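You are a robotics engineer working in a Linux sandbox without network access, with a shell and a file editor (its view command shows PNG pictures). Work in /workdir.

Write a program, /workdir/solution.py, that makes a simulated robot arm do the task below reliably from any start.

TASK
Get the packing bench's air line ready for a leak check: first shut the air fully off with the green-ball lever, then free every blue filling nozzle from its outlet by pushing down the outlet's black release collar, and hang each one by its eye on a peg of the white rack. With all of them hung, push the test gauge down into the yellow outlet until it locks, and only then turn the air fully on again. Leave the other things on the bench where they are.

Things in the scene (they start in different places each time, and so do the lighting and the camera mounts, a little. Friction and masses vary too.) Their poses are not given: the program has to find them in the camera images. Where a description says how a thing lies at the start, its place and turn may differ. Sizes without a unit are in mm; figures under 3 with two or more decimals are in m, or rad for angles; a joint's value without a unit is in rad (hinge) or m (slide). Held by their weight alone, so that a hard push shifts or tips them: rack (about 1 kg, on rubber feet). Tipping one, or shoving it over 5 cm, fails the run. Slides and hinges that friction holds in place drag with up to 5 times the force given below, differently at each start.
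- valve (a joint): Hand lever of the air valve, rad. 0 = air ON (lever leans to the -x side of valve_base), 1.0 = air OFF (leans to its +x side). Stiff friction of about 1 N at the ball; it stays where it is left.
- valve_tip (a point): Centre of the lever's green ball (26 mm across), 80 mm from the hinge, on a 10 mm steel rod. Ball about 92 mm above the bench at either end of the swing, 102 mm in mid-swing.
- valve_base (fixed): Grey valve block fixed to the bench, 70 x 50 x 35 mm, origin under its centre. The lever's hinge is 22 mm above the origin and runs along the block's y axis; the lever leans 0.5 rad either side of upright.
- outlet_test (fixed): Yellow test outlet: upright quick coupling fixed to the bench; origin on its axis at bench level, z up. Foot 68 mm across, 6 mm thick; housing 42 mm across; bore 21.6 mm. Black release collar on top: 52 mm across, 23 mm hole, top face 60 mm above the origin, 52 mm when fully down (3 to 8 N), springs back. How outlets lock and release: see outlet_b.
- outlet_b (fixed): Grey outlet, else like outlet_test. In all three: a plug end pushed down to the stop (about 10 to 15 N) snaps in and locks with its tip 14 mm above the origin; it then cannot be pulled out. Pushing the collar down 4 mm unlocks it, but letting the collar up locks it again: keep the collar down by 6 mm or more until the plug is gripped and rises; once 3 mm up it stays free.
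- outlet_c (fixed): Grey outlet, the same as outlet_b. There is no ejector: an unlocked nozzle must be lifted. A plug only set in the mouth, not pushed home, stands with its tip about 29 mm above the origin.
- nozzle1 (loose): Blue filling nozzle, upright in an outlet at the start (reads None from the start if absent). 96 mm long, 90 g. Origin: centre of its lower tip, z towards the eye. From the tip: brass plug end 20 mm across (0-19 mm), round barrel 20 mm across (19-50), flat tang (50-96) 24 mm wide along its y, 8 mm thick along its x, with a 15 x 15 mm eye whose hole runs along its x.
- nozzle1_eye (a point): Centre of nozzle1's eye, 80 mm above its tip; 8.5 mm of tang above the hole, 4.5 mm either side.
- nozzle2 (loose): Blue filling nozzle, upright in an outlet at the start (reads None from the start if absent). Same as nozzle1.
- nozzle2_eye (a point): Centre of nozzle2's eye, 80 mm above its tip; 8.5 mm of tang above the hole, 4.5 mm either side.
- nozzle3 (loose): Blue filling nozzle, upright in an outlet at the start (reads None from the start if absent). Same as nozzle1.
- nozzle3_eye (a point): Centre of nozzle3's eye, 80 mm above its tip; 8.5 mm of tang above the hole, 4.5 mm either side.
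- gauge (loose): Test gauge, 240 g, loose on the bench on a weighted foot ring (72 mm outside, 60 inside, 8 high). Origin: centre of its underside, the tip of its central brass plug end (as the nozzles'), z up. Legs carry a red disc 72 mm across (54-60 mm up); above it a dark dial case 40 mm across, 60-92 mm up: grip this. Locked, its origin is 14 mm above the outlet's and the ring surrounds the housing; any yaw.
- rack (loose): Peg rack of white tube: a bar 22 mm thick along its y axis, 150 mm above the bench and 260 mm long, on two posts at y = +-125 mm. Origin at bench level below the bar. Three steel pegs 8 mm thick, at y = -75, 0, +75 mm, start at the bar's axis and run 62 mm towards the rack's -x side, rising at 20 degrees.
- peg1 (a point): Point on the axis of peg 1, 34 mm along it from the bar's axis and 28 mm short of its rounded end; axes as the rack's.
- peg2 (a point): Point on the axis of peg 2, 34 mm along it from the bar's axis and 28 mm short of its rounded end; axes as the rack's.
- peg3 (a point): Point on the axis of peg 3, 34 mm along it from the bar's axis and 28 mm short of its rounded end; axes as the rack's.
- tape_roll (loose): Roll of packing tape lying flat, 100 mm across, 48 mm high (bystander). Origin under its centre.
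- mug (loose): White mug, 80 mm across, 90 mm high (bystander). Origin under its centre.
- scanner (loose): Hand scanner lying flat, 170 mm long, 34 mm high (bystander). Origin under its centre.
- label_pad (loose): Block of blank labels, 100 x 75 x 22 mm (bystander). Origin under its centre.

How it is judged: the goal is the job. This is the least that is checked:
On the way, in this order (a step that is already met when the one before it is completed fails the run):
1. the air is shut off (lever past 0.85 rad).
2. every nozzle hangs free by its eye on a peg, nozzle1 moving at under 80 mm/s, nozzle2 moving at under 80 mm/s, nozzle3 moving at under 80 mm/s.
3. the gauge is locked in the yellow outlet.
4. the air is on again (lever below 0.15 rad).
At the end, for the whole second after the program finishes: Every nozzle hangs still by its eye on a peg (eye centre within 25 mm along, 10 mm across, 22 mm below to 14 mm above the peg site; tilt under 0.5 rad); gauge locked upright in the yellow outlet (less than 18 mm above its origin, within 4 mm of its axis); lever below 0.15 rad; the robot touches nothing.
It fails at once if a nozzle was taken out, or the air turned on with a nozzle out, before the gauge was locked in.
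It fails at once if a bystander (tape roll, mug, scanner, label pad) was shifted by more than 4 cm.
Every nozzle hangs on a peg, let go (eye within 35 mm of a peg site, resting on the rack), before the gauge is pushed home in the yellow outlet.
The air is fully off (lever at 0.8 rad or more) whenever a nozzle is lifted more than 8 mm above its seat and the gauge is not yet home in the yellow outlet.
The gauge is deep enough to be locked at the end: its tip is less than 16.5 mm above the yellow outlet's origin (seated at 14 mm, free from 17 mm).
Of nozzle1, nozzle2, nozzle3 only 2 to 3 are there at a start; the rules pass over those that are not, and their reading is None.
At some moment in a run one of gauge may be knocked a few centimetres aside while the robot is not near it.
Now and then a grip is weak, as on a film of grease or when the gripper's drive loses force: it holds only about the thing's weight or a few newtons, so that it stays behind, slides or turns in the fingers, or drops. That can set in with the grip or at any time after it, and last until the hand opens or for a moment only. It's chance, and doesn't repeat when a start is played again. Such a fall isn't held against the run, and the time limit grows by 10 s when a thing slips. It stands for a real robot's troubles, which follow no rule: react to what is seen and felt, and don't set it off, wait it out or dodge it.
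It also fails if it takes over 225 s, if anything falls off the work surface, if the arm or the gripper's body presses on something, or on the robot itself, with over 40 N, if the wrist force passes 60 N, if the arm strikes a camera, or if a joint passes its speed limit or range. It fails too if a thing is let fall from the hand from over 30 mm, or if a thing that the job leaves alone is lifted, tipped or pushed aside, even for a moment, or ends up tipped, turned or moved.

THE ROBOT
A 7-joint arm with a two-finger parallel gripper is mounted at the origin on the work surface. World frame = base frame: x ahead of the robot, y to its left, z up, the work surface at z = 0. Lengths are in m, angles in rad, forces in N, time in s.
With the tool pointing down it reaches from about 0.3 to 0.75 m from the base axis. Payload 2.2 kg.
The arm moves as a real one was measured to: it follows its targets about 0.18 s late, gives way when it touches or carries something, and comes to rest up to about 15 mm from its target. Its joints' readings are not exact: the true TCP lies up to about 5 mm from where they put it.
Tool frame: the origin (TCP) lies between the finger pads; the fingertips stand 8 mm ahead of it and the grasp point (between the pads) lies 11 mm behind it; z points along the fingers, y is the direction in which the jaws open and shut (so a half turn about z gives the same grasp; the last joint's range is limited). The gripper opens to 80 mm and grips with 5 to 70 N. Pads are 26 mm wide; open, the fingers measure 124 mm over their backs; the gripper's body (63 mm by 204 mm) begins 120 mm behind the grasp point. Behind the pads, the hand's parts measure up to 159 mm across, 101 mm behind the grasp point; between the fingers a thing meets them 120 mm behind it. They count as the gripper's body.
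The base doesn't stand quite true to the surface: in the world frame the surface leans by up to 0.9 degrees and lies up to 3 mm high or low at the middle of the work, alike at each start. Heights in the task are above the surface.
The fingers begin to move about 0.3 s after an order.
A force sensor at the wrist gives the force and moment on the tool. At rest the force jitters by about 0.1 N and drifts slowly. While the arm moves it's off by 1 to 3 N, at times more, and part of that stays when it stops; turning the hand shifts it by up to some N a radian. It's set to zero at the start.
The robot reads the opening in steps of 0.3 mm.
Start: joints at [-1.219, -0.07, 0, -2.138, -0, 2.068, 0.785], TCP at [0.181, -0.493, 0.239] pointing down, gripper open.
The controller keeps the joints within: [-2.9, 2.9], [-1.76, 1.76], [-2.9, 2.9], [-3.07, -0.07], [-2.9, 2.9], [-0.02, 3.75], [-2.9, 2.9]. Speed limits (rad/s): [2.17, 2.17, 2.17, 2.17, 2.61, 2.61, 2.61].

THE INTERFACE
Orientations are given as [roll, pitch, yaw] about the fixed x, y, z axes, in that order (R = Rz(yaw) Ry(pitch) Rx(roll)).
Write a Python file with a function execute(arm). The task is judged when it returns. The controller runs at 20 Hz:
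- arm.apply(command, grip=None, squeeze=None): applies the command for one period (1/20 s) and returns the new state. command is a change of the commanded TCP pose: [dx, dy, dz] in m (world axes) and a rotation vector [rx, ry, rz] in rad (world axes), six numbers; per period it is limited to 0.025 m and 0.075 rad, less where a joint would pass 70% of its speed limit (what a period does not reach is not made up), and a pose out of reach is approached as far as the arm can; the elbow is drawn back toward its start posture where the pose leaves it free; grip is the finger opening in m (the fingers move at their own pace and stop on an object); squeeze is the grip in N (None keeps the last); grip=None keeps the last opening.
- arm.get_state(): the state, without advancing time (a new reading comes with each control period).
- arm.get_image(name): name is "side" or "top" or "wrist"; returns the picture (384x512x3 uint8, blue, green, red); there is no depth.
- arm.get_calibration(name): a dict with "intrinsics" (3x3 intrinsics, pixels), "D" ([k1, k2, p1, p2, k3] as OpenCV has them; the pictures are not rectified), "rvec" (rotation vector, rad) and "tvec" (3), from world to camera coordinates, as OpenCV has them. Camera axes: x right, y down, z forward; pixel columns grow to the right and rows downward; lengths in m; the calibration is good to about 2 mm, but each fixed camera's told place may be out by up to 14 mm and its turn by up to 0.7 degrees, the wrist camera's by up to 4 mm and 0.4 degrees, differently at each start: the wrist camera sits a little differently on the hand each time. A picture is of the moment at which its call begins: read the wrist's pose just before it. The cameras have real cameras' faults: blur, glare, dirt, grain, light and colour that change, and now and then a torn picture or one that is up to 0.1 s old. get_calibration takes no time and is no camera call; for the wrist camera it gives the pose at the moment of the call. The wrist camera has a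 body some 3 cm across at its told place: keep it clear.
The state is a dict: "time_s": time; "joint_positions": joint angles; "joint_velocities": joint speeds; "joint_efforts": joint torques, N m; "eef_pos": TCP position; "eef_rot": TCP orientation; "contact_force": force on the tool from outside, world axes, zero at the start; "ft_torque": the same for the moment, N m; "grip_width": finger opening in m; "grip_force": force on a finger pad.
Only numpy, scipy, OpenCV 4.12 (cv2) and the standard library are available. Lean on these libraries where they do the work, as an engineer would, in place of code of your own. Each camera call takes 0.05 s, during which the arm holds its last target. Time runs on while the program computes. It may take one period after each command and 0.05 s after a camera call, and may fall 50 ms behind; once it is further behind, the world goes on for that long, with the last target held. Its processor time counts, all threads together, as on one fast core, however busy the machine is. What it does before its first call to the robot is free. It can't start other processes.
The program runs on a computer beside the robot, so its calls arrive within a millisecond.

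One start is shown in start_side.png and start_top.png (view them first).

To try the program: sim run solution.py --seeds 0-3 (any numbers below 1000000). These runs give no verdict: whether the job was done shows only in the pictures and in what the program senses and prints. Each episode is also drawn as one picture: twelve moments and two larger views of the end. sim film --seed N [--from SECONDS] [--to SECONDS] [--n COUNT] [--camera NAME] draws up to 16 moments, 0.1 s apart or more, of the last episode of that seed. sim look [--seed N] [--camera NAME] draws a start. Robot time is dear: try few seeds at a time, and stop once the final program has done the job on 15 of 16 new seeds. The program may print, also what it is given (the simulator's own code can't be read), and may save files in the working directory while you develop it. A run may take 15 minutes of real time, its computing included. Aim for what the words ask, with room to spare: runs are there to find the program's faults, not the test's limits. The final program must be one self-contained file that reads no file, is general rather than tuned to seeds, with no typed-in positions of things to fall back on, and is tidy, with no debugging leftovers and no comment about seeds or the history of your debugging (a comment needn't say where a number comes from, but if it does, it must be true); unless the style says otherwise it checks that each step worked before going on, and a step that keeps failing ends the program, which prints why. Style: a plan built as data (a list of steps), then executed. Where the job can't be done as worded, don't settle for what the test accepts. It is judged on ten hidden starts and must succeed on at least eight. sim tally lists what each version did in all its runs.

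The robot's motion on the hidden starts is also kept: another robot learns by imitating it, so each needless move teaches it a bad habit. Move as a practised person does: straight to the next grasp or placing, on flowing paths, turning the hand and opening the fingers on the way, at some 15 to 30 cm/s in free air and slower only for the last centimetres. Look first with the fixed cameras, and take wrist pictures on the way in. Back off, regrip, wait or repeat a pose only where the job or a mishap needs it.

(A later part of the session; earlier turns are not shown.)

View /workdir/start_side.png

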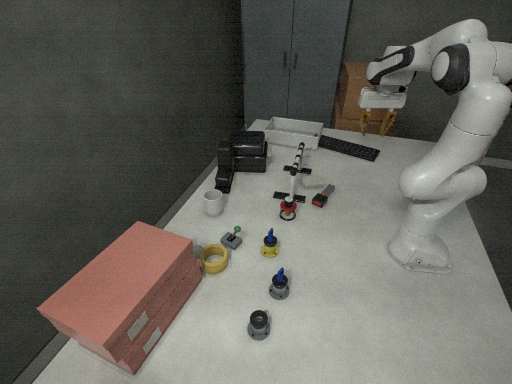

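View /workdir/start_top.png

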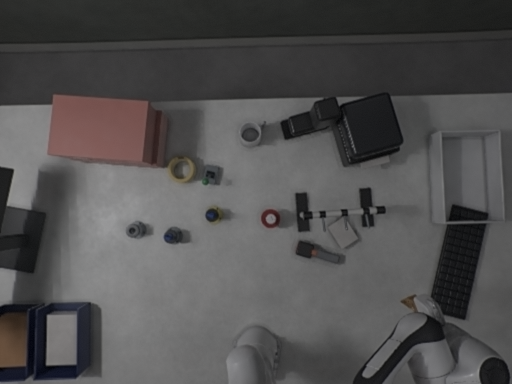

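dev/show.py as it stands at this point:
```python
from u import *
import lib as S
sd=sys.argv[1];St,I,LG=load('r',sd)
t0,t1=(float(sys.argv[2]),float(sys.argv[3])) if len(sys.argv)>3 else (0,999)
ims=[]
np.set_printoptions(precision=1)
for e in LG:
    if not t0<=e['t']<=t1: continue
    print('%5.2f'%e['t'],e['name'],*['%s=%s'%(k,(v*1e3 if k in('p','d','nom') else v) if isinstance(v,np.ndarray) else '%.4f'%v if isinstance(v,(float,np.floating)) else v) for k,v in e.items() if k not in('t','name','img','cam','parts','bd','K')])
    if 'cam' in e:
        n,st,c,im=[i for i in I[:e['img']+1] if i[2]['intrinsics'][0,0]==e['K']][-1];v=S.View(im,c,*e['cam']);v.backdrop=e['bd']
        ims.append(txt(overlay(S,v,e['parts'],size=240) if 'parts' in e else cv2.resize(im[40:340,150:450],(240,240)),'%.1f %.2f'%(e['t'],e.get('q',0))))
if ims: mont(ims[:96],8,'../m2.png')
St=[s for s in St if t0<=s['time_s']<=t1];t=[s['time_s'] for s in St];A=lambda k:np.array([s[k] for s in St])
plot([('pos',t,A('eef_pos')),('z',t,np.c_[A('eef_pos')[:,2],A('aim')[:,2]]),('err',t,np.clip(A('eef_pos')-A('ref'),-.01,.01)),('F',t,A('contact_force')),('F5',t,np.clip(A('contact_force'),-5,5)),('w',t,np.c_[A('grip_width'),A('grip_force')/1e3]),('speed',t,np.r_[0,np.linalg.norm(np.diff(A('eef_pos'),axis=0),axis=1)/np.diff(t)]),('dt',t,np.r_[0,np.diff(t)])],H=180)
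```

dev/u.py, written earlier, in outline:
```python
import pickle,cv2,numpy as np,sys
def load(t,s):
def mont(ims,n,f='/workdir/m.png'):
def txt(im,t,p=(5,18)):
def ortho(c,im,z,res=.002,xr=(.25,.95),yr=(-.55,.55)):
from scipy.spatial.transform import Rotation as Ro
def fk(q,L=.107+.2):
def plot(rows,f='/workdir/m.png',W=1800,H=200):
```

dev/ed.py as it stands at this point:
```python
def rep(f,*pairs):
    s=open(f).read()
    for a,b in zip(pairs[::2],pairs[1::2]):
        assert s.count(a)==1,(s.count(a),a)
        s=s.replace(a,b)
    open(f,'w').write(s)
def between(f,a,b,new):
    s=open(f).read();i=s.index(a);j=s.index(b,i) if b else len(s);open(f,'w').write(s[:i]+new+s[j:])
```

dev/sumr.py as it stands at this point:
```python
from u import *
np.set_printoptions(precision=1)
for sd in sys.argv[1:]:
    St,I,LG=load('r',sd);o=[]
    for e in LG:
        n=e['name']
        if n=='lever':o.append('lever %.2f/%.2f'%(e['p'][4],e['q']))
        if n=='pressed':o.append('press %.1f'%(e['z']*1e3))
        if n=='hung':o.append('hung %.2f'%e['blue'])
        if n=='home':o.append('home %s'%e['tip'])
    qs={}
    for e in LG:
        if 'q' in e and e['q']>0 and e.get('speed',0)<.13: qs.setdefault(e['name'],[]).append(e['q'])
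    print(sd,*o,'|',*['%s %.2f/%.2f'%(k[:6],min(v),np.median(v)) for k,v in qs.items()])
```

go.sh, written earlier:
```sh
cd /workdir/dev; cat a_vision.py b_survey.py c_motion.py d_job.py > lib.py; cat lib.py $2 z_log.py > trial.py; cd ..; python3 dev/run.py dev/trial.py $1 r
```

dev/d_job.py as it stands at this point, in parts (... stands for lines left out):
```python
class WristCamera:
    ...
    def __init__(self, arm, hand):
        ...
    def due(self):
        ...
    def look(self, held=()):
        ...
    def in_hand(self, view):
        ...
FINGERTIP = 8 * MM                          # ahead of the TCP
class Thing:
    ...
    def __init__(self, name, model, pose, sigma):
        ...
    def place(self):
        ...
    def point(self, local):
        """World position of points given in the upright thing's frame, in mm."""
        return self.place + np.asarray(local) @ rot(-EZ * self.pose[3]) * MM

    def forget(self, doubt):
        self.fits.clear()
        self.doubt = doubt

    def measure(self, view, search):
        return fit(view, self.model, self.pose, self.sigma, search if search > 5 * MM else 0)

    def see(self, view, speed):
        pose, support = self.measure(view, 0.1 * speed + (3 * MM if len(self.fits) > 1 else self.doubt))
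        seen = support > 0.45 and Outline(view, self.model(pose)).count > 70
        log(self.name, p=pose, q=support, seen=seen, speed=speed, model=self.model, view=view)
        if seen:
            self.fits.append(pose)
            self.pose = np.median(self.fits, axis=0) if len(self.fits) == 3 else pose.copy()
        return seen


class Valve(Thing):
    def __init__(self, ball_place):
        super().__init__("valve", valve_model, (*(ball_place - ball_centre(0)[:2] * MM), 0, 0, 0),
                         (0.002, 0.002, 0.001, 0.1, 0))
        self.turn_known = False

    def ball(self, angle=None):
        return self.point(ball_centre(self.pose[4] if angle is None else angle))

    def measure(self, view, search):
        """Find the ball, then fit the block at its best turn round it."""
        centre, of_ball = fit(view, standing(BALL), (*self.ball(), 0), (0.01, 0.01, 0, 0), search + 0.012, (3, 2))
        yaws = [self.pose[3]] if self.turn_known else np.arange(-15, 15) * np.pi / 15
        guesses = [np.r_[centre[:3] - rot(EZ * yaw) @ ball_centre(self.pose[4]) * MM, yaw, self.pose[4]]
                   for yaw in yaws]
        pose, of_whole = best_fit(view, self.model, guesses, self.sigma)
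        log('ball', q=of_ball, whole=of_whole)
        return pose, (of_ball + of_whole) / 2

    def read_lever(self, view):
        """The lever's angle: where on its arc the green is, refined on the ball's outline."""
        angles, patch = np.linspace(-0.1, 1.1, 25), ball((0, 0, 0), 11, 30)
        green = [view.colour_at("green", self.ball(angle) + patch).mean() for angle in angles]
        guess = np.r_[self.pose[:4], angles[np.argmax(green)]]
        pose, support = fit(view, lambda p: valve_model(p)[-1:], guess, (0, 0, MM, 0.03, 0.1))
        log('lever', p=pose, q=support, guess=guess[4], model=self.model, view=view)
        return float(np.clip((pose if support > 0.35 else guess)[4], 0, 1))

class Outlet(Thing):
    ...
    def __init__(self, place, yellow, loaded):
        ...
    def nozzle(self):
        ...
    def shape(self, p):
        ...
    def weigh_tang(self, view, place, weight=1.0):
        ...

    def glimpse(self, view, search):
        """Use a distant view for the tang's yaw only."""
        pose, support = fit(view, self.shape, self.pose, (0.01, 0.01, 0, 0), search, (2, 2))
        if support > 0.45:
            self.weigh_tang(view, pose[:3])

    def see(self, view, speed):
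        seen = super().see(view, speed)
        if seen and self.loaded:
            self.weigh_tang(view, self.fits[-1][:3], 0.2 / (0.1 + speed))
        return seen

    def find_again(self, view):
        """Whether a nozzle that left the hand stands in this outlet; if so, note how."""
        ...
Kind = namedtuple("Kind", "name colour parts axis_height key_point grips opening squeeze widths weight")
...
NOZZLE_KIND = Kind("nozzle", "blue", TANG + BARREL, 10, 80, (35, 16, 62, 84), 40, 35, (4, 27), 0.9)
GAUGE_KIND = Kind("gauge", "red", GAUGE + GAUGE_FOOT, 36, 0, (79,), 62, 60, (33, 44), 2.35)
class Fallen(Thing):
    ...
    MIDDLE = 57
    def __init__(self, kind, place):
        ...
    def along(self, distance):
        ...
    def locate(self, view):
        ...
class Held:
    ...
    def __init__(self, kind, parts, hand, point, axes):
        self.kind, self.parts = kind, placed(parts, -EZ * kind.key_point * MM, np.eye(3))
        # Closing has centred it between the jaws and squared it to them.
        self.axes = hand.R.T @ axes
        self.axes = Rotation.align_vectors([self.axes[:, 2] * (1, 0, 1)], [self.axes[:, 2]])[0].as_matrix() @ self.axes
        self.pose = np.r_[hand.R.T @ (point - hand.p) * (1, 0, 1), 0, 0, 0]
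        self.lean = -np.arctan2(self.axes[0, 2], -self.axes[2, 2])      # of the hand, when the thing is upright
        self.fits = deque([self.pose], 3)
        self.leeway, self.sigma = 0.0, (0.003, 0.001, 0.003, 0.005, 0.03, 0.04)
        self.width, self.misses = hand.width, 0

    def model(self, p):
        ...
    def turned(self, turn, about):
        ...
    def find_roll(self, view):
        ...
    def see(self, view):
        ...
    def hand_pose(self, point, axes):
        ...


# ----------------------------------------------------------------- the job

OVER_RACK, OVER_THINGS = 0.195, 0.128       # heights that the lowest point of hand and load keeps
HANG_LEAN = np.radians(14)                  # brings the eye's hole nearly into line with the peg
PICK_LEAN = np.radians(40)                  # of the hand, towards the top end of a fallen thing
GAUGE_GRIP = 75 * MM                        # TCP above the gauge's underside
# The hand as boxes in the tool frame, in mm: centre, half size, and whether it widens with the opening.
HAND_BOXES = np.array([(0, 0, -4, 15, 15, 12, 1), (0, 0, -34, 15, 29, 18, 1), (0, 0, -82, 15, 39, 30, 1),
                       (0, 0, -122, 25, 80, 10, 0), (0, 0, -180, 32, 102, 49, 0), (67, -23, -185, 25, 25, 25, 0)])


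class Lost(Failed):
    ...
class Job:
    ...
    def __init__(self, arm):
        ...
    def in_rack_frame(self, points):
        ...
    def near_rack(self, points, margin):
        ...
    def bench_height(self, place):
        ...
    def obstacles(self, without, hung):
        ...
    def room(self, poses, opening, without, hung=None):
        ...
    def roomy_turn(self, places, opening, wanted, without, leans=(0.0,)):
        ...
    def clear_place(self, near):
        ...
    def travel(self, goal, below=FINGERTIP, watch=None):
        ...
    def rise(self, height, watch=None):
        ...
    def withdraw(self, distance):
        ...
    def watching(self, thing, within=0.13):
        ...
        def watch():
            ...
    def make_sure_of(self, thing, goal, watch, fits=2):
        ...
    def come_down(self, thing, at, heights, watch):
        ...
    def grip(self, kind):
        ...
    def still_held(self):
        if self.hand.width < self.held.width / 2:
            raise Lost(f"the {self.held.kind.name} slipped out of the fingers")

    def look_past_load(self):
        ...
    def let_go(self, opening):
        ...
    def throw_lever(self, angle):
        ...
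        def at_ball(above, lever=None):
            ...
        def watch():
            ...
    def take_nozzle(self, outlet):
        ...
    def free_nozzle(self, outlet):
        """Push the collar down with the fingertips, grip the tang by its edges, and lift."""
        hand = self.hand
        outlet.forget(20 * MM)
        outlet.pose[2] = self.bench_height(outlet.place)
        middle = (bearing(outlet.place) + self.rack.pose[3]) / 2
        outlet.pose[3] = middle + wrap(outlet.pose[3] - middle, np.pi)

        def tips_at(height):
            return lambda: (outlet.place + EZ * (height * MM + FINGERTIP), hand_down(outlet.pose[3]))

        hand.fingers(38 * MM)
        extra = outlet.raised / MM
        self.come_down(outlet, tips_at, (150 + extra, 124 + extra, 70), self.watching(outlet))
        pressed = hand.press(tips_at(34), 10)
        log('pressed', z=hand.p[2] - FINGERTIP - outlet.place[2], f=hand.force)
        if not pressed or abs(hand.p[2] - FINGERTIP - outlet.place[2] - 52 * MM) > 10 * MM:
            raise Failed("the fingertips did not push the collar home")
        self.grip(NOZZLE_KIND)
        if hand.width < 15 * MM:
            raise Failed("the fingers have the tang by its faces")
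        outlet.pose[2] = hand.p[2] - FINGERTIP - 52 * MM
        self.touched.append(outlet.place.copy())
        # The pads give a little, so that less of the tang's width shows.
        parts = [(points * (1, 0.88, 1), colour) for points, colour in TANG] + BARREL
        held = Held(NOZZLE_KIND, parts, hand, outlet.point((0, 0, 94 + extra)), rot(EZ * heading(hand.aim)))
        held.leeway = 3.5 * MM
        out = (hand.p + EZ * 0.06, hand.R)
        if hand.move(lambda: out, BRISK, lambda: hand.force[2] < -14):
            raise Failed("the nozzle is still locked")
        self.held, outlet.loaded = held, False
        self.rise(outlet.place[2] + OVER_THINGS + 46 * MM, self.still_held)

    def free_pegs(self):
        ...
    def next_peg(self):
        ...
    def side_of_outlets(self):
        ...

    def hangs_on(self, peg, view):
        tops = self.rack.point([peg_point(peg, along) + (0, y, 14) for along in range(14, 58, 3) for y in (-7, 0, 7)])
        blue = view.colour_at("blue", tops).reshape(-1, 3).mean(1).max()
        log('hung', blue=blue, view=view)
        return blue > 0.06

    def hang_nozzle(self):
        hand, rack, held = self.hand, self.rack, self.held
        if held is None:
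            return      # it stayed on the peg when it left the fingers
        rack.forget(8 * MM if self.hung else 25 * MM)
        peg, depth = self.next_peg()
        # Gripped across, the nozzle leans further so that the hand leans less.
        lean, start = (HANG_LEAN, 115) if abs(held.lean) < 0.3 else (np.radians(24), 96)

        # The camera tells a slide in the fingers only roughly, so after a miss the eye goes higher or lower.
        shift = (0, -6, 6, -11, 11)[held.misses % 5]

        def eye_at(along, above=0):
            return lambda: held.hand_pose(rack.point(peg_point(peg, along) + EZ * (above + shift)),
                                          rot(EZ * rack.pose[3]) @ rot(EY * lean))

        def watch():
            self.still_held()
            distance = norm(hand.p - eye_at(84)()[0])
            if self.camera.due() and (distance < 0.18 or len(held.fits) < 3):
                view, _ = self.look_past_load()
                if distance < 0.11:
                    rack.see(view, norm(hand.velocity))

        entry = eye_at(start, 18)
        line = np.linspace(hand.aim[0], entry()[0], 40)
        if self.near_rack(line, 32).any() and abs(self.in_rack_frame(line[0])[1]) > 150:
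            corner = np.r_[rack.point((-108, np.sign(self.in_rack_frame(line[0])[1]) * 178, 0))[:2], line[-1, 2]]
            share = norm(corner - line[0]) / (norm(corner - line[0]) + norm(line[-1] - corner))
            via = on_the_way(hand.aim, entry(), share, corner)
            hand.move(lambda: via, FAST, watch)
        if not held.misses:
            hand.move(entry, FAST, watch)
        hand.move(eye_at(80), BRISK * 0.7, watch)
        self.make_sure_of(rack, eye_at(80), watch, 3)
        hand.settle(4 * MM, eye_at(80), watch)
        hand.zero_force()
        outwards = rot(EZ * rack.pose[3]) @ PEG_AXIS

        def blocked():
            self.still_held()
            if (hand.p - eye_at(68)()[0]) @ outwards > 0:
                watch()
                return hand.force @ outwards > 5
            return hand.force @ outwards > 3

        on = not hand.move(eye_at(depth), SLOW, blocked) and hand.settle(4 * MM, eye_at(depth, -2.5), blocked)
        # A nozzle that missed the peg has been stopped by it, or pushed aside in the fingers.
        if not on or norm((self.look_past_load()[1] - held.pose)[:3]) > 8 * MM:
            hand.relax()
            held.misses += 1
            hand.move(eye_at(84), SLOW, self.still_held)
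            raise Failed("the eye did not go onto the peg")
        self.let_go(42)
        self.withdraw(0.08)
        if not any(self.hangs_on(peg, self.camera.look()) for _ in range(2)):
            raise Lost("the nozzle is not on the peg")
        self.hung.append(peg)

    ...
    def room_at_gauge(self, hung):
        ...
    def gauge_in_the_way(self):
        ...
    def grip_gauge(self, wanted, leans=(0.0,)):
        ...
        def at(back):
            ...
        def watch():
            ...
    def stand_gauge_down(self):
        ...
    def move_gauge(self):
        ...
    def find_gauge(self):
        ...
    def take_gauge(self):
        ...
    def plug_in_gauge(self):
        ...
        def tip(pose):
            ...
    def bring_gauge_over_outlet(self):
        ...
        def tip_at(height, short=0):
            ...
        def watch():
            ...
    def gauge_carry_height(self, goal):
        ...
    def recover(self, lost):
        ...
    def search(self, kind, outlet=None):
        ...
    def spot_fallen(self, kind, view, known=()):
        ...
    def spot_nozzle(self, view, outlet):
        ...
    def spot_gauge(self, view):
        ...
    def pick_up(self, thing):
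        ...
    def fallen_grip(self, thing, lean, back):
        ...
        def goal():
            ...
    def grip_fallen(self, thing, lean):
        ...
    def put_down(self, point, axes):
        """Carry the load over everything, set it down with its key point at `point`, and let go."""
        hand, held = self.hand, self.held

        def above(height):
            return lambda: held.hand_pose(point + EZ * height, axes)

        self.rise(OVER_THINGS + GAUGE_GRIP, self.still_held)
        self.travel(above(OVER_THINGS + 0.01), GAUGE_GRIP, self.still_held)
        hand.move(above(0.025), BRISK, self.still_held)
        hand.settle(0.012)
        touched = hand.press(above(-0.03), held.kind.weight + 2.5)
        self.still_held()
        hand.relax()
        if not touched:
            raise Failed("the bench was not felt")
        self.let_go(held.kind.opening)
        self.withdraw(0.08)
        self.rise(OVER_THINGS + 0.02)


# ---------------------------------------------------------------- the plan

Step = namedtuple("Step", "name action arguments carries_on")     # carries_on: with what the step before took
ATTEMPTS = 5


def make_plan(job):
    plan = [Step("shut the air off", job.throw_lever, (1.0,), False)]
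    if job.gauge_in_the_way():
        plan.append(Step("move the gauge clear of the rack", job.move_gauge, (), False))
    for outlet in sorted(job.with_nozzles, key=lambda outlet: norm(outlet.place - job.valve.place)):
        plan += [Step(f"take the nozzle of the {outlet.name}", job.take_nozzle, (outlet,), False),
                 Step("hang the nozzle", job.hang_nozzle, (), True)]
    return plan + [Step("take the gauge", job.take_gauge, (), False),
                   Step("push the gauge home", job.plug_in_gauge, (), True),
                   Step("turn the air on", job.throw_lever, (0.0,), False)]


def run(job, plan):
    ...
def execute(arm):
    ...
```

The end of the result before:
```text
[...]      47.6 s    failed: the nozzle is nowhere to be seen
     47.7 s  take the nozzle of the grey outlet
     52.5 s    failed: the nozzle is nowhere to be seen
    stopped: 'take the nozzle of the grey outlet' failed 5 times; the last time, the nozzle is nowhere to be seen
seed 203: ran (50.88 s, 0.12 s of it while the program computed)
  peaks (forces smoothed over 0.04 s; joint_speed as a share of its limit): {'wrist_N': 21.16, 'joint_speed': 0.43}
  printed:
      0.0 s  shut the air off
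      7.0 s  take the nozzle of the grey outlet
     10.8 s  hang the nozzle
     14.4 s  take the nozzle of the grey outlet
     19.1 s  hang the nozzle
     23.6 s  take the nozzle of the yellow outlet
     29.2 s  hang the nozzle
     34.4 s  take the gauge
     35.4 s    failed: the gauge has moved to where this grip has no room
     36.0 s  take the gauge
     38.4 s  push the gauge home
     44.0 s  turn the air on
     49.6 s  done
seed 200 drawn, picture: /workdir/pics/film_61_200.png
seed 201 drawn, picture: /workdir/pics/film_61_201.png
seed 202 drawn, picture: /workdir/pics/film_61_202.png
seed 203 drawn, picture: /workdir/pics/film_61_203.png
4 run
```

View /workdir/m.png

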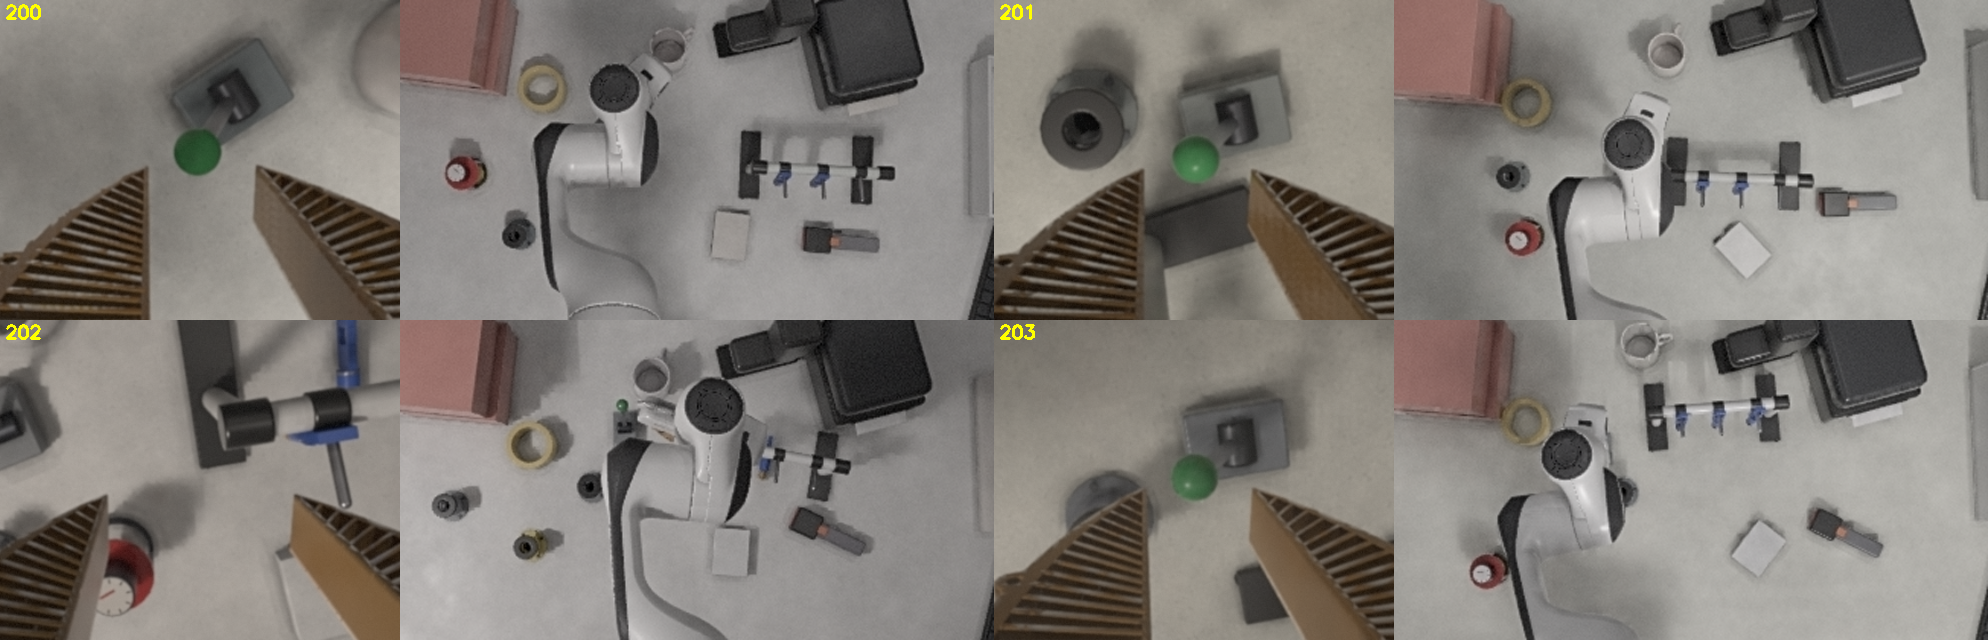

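```bash
cd /workdir; sim film --seed 202 --from 18.6 --to 30.6 --n 16 --camera wrist; sim film --seed 203 --from 33 --to 39 --n 12 --camera wrist
```

```text
picture: /workdir/pics/part_7_202.png
picture: /workdir/pics/part_8_203.png
```

View /workdir/pics/part_7_202.png

View /workdir/pics/part_8_203.png

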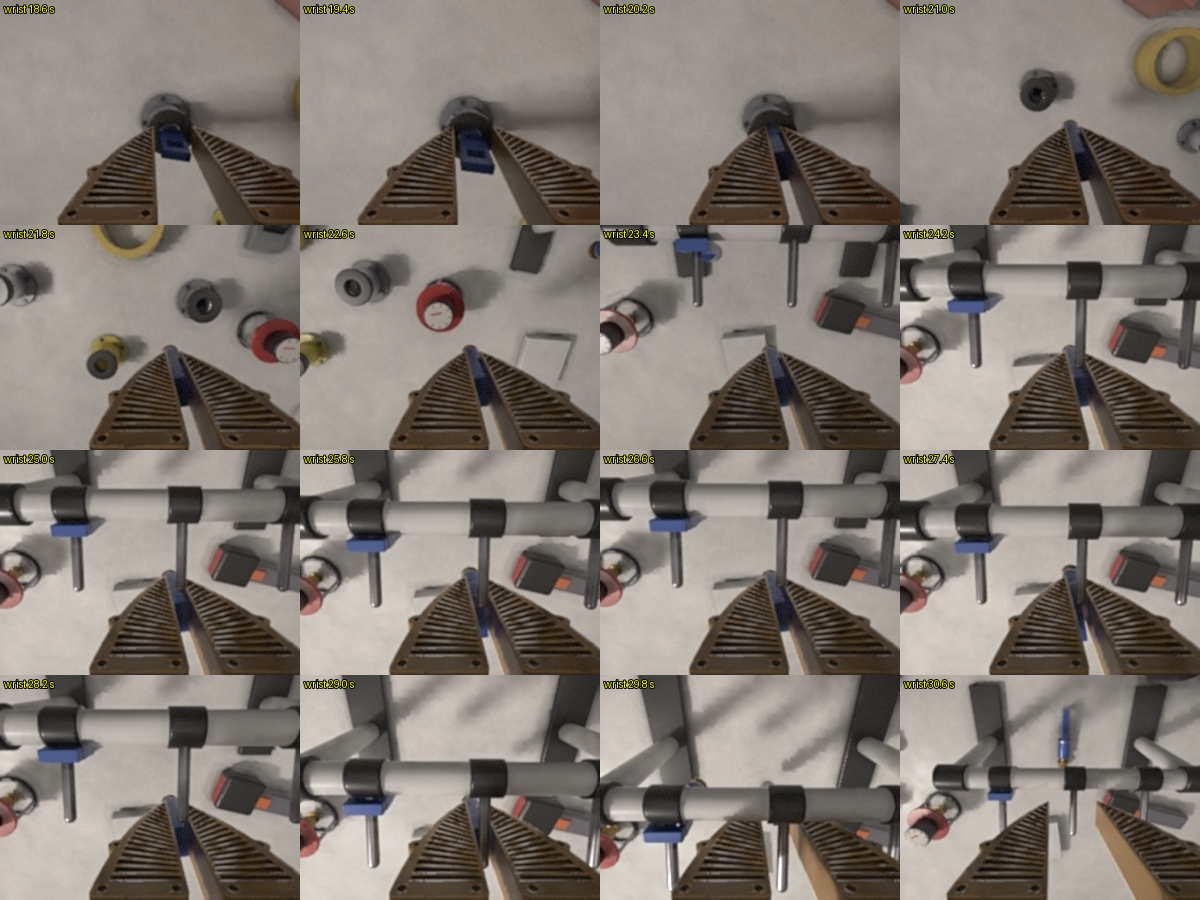

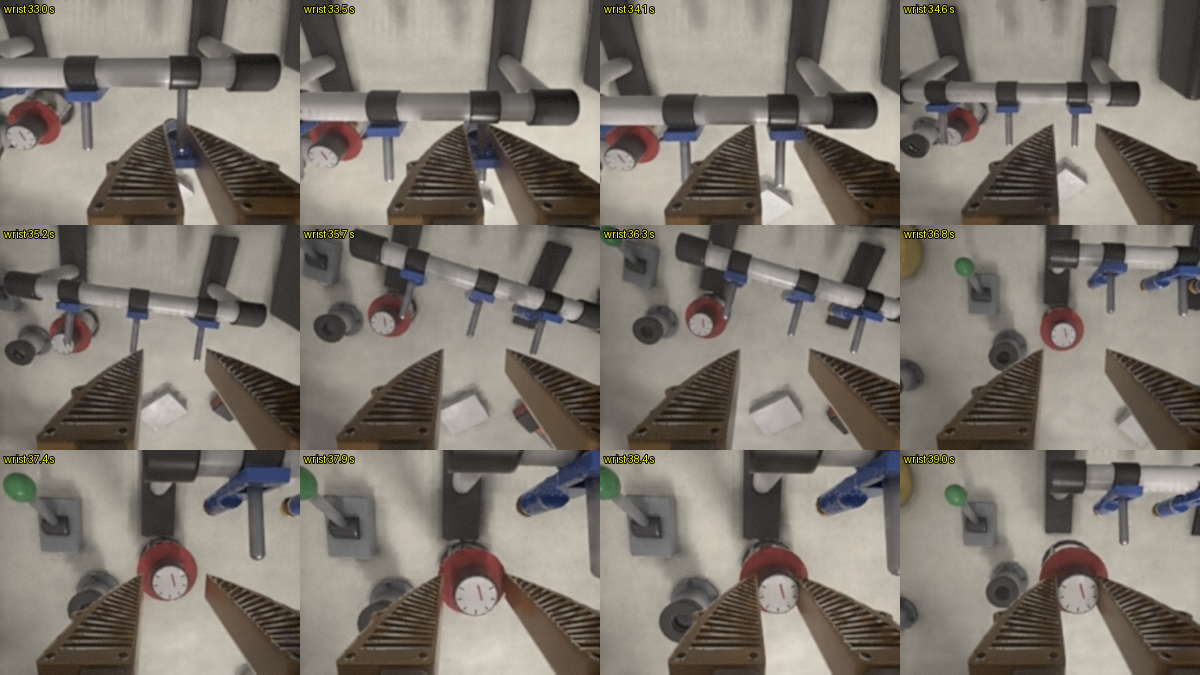

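```bash
cd /workdir; sim film --seed 202 --from 19.3 --to 20.4 --n 12 --camera wrist; cd dev; cat > inj5.py <<'E'

_plan = make_plan
def make_plan(job): return _plan(job)[:4]
E
bash go.sh 202 inj5.py; python3 show.py 202 15 22 | cut -c1-130; python3 - <<'E'
from u import *
for sd in (202,100,101,103,20,21,22,23,4,14,19):
    St,I,LG=load('r',sd)
    print(sd,[[round(s['grip_width']*1e3,1) for s in St if e['t']+.55<s['time_s']<e['t']+1.3][::3] for e in LG if e['name']=='pressed'])
E
```

View /workdir/pics/part_9_202.png

View /workdir/m2.png

```text
picture: /workdir/pics/part_9_202.png
seed 202: ran (22.17 s, 0.17 s of it while the program computed)
  peaks (forces smoothed over 0.04 s; joint_speed as a share of its limit): {'wrist_N': 18.2, 'joint_speed': 0.36}
  printed:
      0.0 s  shut the air off
      7.1 s  take the nozzle of the grey outlet
     11.2 s  hang the nozzle
     15.1 s  take the nozzle of the grey outlet
     20.9 s  done
    ID 4ed85839
seed 202 drawn, picture: /workdir/pics/film_62_202.png
1 run

15.17 hung blue=0.2397
17.37 grey outlet p=[510.7 465.8  -2.8 464.4] q=0.5938 seen=True speed=0.2615
17.67 grey outlet p=[510.7 466.6  -4.1 506.3] q=0.5311 seen=True speed=0.2767
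17.87 grey outlet p=[510.5 466.5  -5.3 550.8] q=0.6406 seen=True speed=0.1833
18.07 grey outlet p=[511.6 468.1  -4.9 480.3] q=0.6566 seen=True speed=0.0941
18.27 grey outlet p=[510.2 466.7  -3.3 478.3] q=0.6453 seen=True speed=0.0422
18.47 grey outlet p=[509.6 467.   -1.5 431.7] q=0.6289 seen=True speed=0.0876
19.32 pressed z=0.0550 f=[-3.2 -4.5 16.5]
202 [[21.8, 21.8, 21.8, 21.8, 21.8], [21.8, 21.8, 21.5, 21.5, 21.5]]
100 [[21.8, 17.9, 19.4, 8.0, 7.7], [20.3, 20.3, 20.0, 20.0, 20.0], [20.3, 20.3, 20.0, 20.0, 20.0], [20.0, 20.0, 19.7, 19.7, 19.7]]
101 [[21.8, 21.8, 21.8, 21.8, 21.8], [21.8, 21.8, 21.5, 21.5, 21.5]]
103 [[21.8, 21.8, 21.8, 21.8, 21.8], [21.8, 21.8, 21.8, 21.8, 21.8]]
20 [[21.8, 21.8, 21.8, 27.7, 39.0], [21.8, 21.8, 21.8, 21.8, 21.8], [21.8, 21.8, 21.8, 21.8, 21.8], [21.8, 21.8, 21.8, 21.8, 21.8]]
21 [[21.8, 21.8, 21.8, 21.8, 21.8], [20.0, 20.0, 20.0, 20.0, 20.0], [20.3, 20.3, 20.0, 20.0, 20.0]]
22 [[21.8, 21.8, 21.8, 21.8, 21.8], [21.8, 22.9, 24.1, 23.8, 23.2], [20.3, 20.3, 20.0, 20.0, 20.0], [20.3, 20.3, 20.0, 19.7, 19.7]]
23 [[21.8, 21.8, 21.8, 21.8, 21.8], [21.8, 21.8, 21.5, 21.5, 21.5]]
4 [[21.8, 21.8, 21.8, 21.8, 21.8], [21.8, 21.8, 21.8, 21.8, 21.8], [21.8, 21.8, 21.8, 21.8, 21.8]]
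14 [[21.8, 21.8, 21.8, 21.8, 21.8], [21.8, 21.8, 21.8, 21.5, 21.5]]
19 [[21.8, 21.8, 21.8, 21.5, 21.5], [21.8, 21.8, 21.8, 21.8, 21.8]]
```

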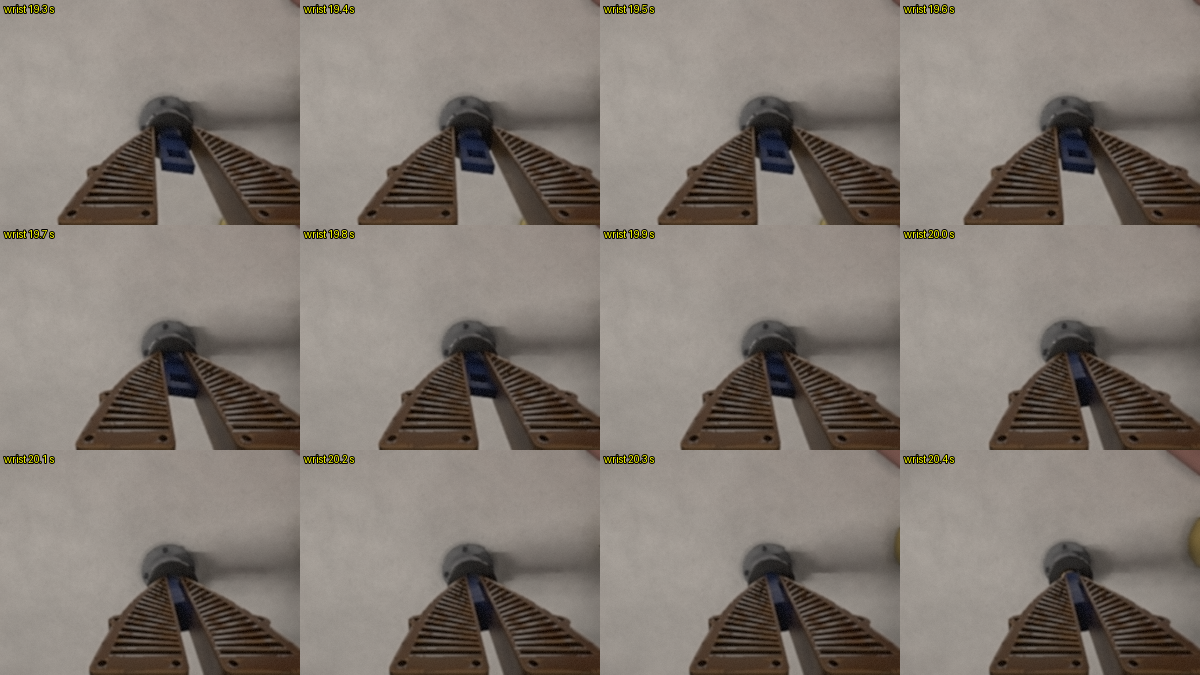

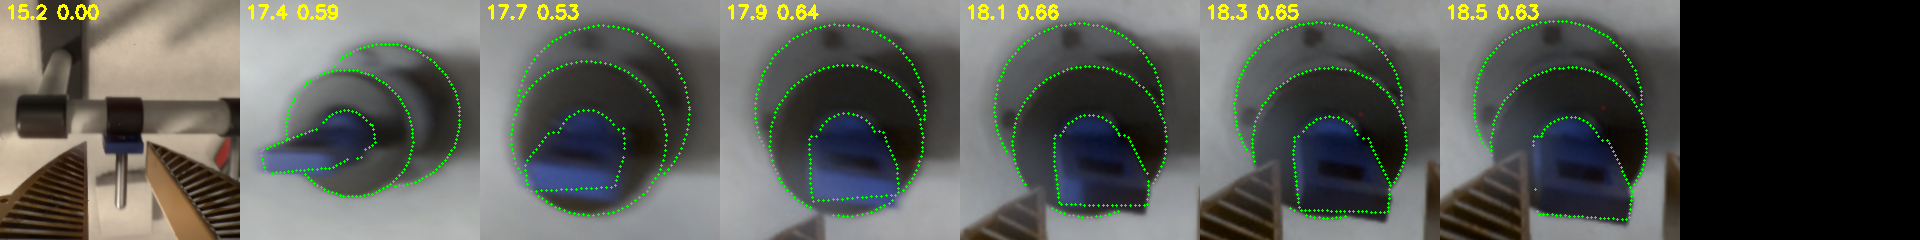

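```bash
cd /workdir/dev; cat a_vision.py b_survey.py c_motion.py d_job.py > lib.py; cat > t_yaw.py <<'E'
from u import *
import lib as S
from lib import *
St,I,LG=load('r',100)
print([(round(s['time_s'],2),round(s['grip_width']*1e3,1),round(s['grip_force']),round(s['eef_pos'][2]*1e3)) for s in St if 9.9<s['time_s']<11.6])
ims=[]
T=[(box((-4,4),(-12,12),(64,110)),BLUE)]
for sd in (202,100,101,103,21,22,23,4,14,19):
    St,I,LG=load('r',sd);cur=[]
    for e in LG:
        if e['name'].endswith('outlet') and e['seen']: cur.append(e)
        if e['name']=='pressed' and cur:
            s=[s for s in St if s['time_s']>=e['t']][0];hy=bearing(Rotation.from_euler('xyz',s['eef_rot']).as_matrix()[:,0]);w=[s for s in St if s['time_s']>=e['t']+1.1][0]['grip_width']
            o=[]
            for c in cur[-3:]:
                n,st,cc,im=I[c['img']];v=View(im,cc,*c['cam']);p0=c['p']
                v.backdrop=standing(outlet_shape(GREY))(p0)
                m=standing(SEATED_NOZZLE)
                r=max((fit(v,m,p0+[0,0,0,d],(.002,.002,0,.15),reaches=(4,3,2)) for d in(-.2,0,.2)),key=lambda r:r[1])
                o.append('%.2f %.2f(%.2f)'%(wrap(p0[3]-hy,np.pi),wrap(r[0][3]-hy,np.pi),r[1]))
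            print(sd,'w %.1f'%(w*1e3),' | '.join(o))
            v.image=v.image**.7;ims.append(txt(overlay(S,v,m(r[0]),size=240),'%d %.1f'%(sd,w*1e3)));cur=[]
mont(ims,8)
E
python3 t_yaw.py
```

View /workdir/m.png

```text
[(9.91, 35.8, 7, 57), (9.96, 31.9, 7, 57), (10.01, 27.1, 7, 57), (10.06, 22.3, 15, 57), (10.11, 21.8, 39, 57), (10.16, 21.8, 39, 57), (10.21, 21.8, 39, 57), (10.26, 17.9, 8, 57), (10.31, 17.9, 11, 56), (10.36, 19.1, 5, 57), (10.41, 19.7, 3, 61), (10.46, 19.4, 1, 66), (10.51, 17.9, 0, 70), (10.56, 8.6, 1, 74), (10.61, 8.0, 1, 78), (10.66, 7.7, 2, 83), (10.71, 7.7, 2, 88), (10.76, 7.7, 2, 95), (10.81, 7.4, 2, 104), (10.86, 7.2, 2, 114), (10.91, 2.7, 0, 123), (10.96, 0.9, 0, 132), (11.01, 0.6, 0, 140), (11.06, 0.6, 0, 146), (11.11, 2.7, 0, 149), (11.16, 6.6, 0, 151), (11.21, 11.3, 0, 152), (11.26, 16.1, 0, 151), (11.36, 26.2, 0, 151), (11.41, 31.0, 0, 151), (11.46, 36.1, 0, 152), (11.56, 42.9, 0, 155)]
202 w 21.8 0.01 0.02(0.91) | -0.00 0.02(0.81) | -0.01 -0.01(0.78)
202 w 21.5 0.00 -0.12(0.81) | 0.00 -0.05(0.82) | -0.04 -0.13(0.88)
100 w 7.7 0.00 0.14(0.65) | 0.00 0.17(0.69) | 0.11 0.11(0.67)
100 w 20.0 -0.01 -0.01(0.68) | 0.01 0.01(0.71) | 0.01 0.01(0.64)
100 w 20.0 0.05 0.05(0.70) | -0.01 0.05(0.63) | -0.00 0.06(0.72)
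100 w 19.7 0.00 -0.03(0.67) | -0.00 -0.09(0.76) | -0.08 -0.12(0.67)
101 w 21.8 0.00 -0.01(0.80) | -0.00 -0.00(0.81) | 0.00 0.10(0.77)
101 w 21.5 0.05 -0.09(0.91) | -0.00 -0.09(0.86) | -0.08 -0.10(0.84)
103 w 21.8 -0.06 0.04(0.90) | 0.01 0.01(0.88) | 0.00 0.02(0.78)
103 w 21.8 0.01 0.00(0.82) | -0.00 -0.02(0.84) | -0.00 -0.01(0.72)
21 w 21.8 0.00 0.01(0.91) | 0.01 0.03(0.87) | -0.01 -0.01(0.90)
21 w 20.0 -0.03 -0.00(0.78) | -0.01 -0.00(0.91) | -0.02 -0.02(0.90)
21 w 20.0 -0.02 -0.03(0.75) | -0.02 -0.00(0.79) | -0.04 -0.00(0.76)
22 w 21.8 0.05 0.01(0.92) | -0.00 0.00(0.97) | -0.01 -0.02(0.97)
22 w 23.5 0.01 0.02(0.92) | -0.00 -0.00(0.84) | 0.00 -0.01(0.84)
22 w 20.0 -0.02 0.05(0.91) | 0.02 -0.01(0.82) | -0.00 -0.01(0.72)
22 w 19.7 0.01 -0.03(0.93) | 0.02 -0.02(0.93) | 0.00 -0.02(0.95)
23 w 21.8 0.03 0.01(0.94) | -0.02 -0.00(0.96) | -0.00 -0.01(0.88)
23 w 21.5 0.00 -0.05(0.86) | 0.00 0.03(0.83) | -0.05 -0.05(0.82)
4 w 21.8 -0.01 0.00(0.80) | 0.00 -0.02(0.86) | 0.01 0.02(0.82)
4 w 21.8 -0.00 0.03(0.93) | 0.02 0.03(0.89) | -0.01 -0.01(0.87)
4 w 21.8 0.03 -0.00(0.92) | 0.00 -0.00(0.88) | -0.00 0.01(0.84)
14 w 21.8 0.02 0.01(0.92) | 0.01 0.00(0.88) | 0.00 0.02(0.84)
14 w 21.5 0.07 -0.08(0.85) | -0.00 -0.05(0.88) | -0.07 -0.08(0.76)
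19 w 21.5 0.00 0.10(0.85) | 0.00 0.11(0.86) | 0.11 0.13(0.84)
19 w 21.8 -0.04 0.00(0.86) | 0.00 0.02(0.87) | 0.00 0.02(0.85)
```

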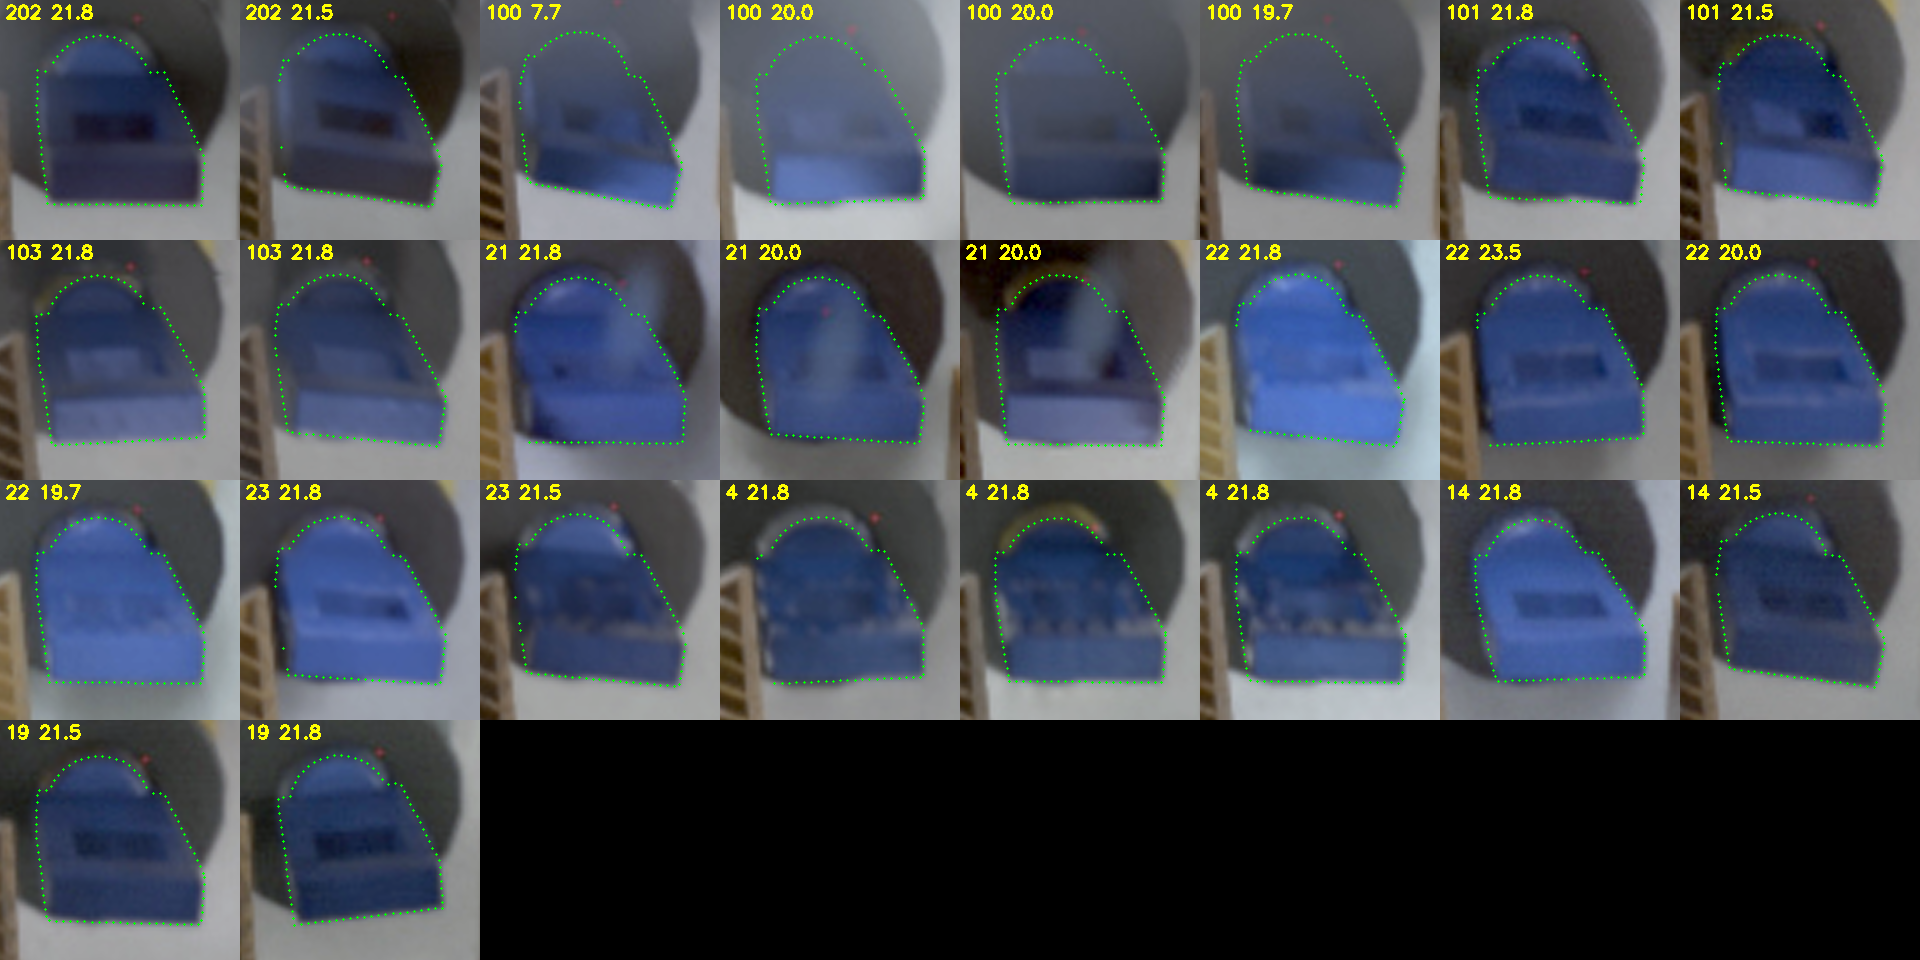

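```bash
cd /workdir/dev; python3 - <<'E'
from ed import *
f='d_job.py'
rep(f,'''    def see(self, view, speed):
        seen = super().see(view, speed)
''','''    def measure(self, view, search):
        """The nozzle has play in the bore, so its yaw comes from a fit of its own."""
        pose, support = super().measure(view, search)
        if self.loaded and support > 0.45:
            view = copy(view)
            view.backdrop = standing(self.parts)(pose)
            guesses = [pose + (0, 0, 0, turn) for turn in (-0.15, 0, 0.15)]
            own, own_support = best_fit(view, standing(self.nozzle()), guesses, (0.002, 0.002, 0, 0.15), 1)
            pose[3] = own[3] if own_support > 0.55 else pose[3]
        return pose, support

    def see(self, view, speed):
        seen = super().see(view, speed)
''',
'''        self.width, self.misses = hand.width, 0
''','''        self.supports, self.misses = deque([1.0], 4), 0
''',
'''        log('held\'''','''        self.supports.append(support)
        log('held\'''',
'self.hand.width < self.held.width / 2:','self.hand.width < 0.75 * self.held.kind.widths[0] * MM:',
'''        if hand.width < 15 * MM:
            raise Failed("the fingers have the tang by its faces")
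''','''        if hand.width < BY_EDGES:
            raise Lost("the tang has turned its faces to the fingers")
''',
'''GAUGE_GRIP = 75''','''BY_EDGES = 18.8 * MM                        # the opening is more than this with the tang held by its edges
GAUGE_GRIP = 75''',
'''    def hang_nozzle(self):
        hand, rack, held = self.hand, self.rack, self.held
        if held is None:
            return      # it stayed on the peg when it left the fingers
''','''    def put_back_if_askew(self, outlet):
        """A nozzle that is no longer held as it was taken goes back into its outlet, to be taken afresh."""
        held = self.held
        self.still_held()
        if abs(held.lean) < 0.3 and (self.hand.width < BY_EDGES or max(held.supports) < 0.55 or held.misses > 2):
            self.put_down(outlet.point((0, 0, 36 + NOZZLE_KIND.key_point)), rot(EZ * outlet.pose[3]))
            raise Lost("the nozzle was askew in the fingers, and has been put back")

    def hang_nozzle(self, outlet):
        hand, rack, held = self.hand, self.rack, self.held
        if held is None:
            return      # it stayed on the peg when it left the fingers
        self.put_back_if_askew(outlet)
''',
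'(0, -6, 6, -11, 11)[held.misses % 5]','(0, -6, 6)[held.misses % 3]',
'''        hand.settle(4 * MM, eye_at(80), watch)
''','''        hand.settle(4 * MM, eye_at(80), watch)
        self.put_back_if_askew(outlet)
''',
'''        self.rise(OVER_THINGS + GAUGE_GRIP, self.still_held)
        self.travel(above(OVER_THINGS + 0.01), GAUGE_GRIP, self.still_held)
''','''        if norm((above(0)()[0] - hand.aim[0])[:2]) > 0.015:
            self.rise(OVER_THINGS + GAUGE_GRIP, self.still_held)
            self.travel(above(OVER_THINGS - 0.02), GAUGE_GRIP, self.still_held)
''',
'''        if not touched:
            raise Failed("the bench was not felt")
''','''        if not touched or hand.p[2] > above(0.012)()[0][2]:
            self.rise(hand.p[2] + 0.03)
            raise Failed(f"the {held.kind.name} did not come down where it should")
''',
'job.hang_nozzle, (), True','job.hang_nozzle, (outlet,), True','ATTEMPTS = 5','ATTEMPTS = 6')
rep(f,'above(OVER_THINGS - 0.02)','above(OVER_THINGS + 0.01)')
E
cat > inj6.py <<'E'

# ---- dev: first nozzle is declared askew at the rack; second is gripped with a twist that is only noticed after the lift
N = {}
_pb, _grip = Job.put_back_if_askew, Job.grip
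def pb(self, outlet):
    N['c'] = N.get('c', 0) + 1
    if N['c'] == 2: self.held.misses = 3
    _pb(self, outlet)
_free = Job.free_nozzle
def free(self, outlet):
    global BY_EDGES
    if len(self.hung) == 1 and not N.get('t'):
        N['t'] = 1; BY_EDGES = 0; press = Hand.press
        def p2(h, goal, force):
            outlet.pose[3] += .7; g = (h.aim[0], goal()[1]); h.move(lambda: g, SLOW); return press(h, goal, force)
        Hand.press = p2
        try: _free(self, outlet)
        finally: Hand.press = press; BY_EDGES = 18.8 * MM; print('width', self.hand.width)
    else: _free(self, outlet)
Job.put_back_if_askew, Job.free_nozzle = pb, free
E
bash go.sh 202 inj6.py; python3 sumr.py 202; sed -i 's/for sd in (202,100.*/for sd in map(int,sys.argv[1:]):/; /^St,I,LG=load/d; /^print(\[(round/d' t_yaw.py; python3 t_yaw.py 202; python3 show.py 202 | grep again
```

```text
seed 202: ran (21.06 s, 0.16 s of it while the program computed)
  peaks (forces smoothed over 0.04 s; joint_speed as a share of its limit): {'wrist_N': 14.75, 'joint_speed': 0.29}
  printed:
      0.0 s  shut the air off
      6.6 s    failed: the lever stands at 0.85 rad
      7.0 s  shut the air off
      9.0 s    failed: the wrist camera does not show the valve
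      9.6 s  shut the air off
     11.5 s    failed: the wrist camera does not show the valve
     12.1 s  shut the air off
     14.1 s    failed: the wrist camera does not show the valve
     14.7 s  shut the air off
     16.6 s    failed: the wrist camera does not show the valve
     17.2 s  shut the air off
     19.2 s    failed: the wrist camera does not show the valve
    stopped: 'shut the air off' failed 6 times; the last time, the wrist camera does not show the valve
    ID 4ed85839
seed 202 drawn, picture: /workdir/pics/film_63_202.png
1 run

202 lever 0.84/0.20 | mount 0.83/0.83 ball 0.25/0.38 valve 0.23/0.32 lever 0.20/0.20
Traceback (most recent call last):
  File "/workdir/dev/t_yaw.py", line 21, in <module>
    mont(ims,8)
    ~~~~^^^^^^^
  File "/workdir/dev/u.py", line 11, in mont
    cv2.imwrite(f,np.vstack([np.hstack(ims[i:i+n]) for i in range(0,len(ims),n)]))
                  ~~~~~~~~~^^^^^^^^^^^^^^^^^^^^^^^^^^^^^^^^^^^^^^^^^^^^^^^^^^^^^^
ValueError: need at least one array to concatenate
```

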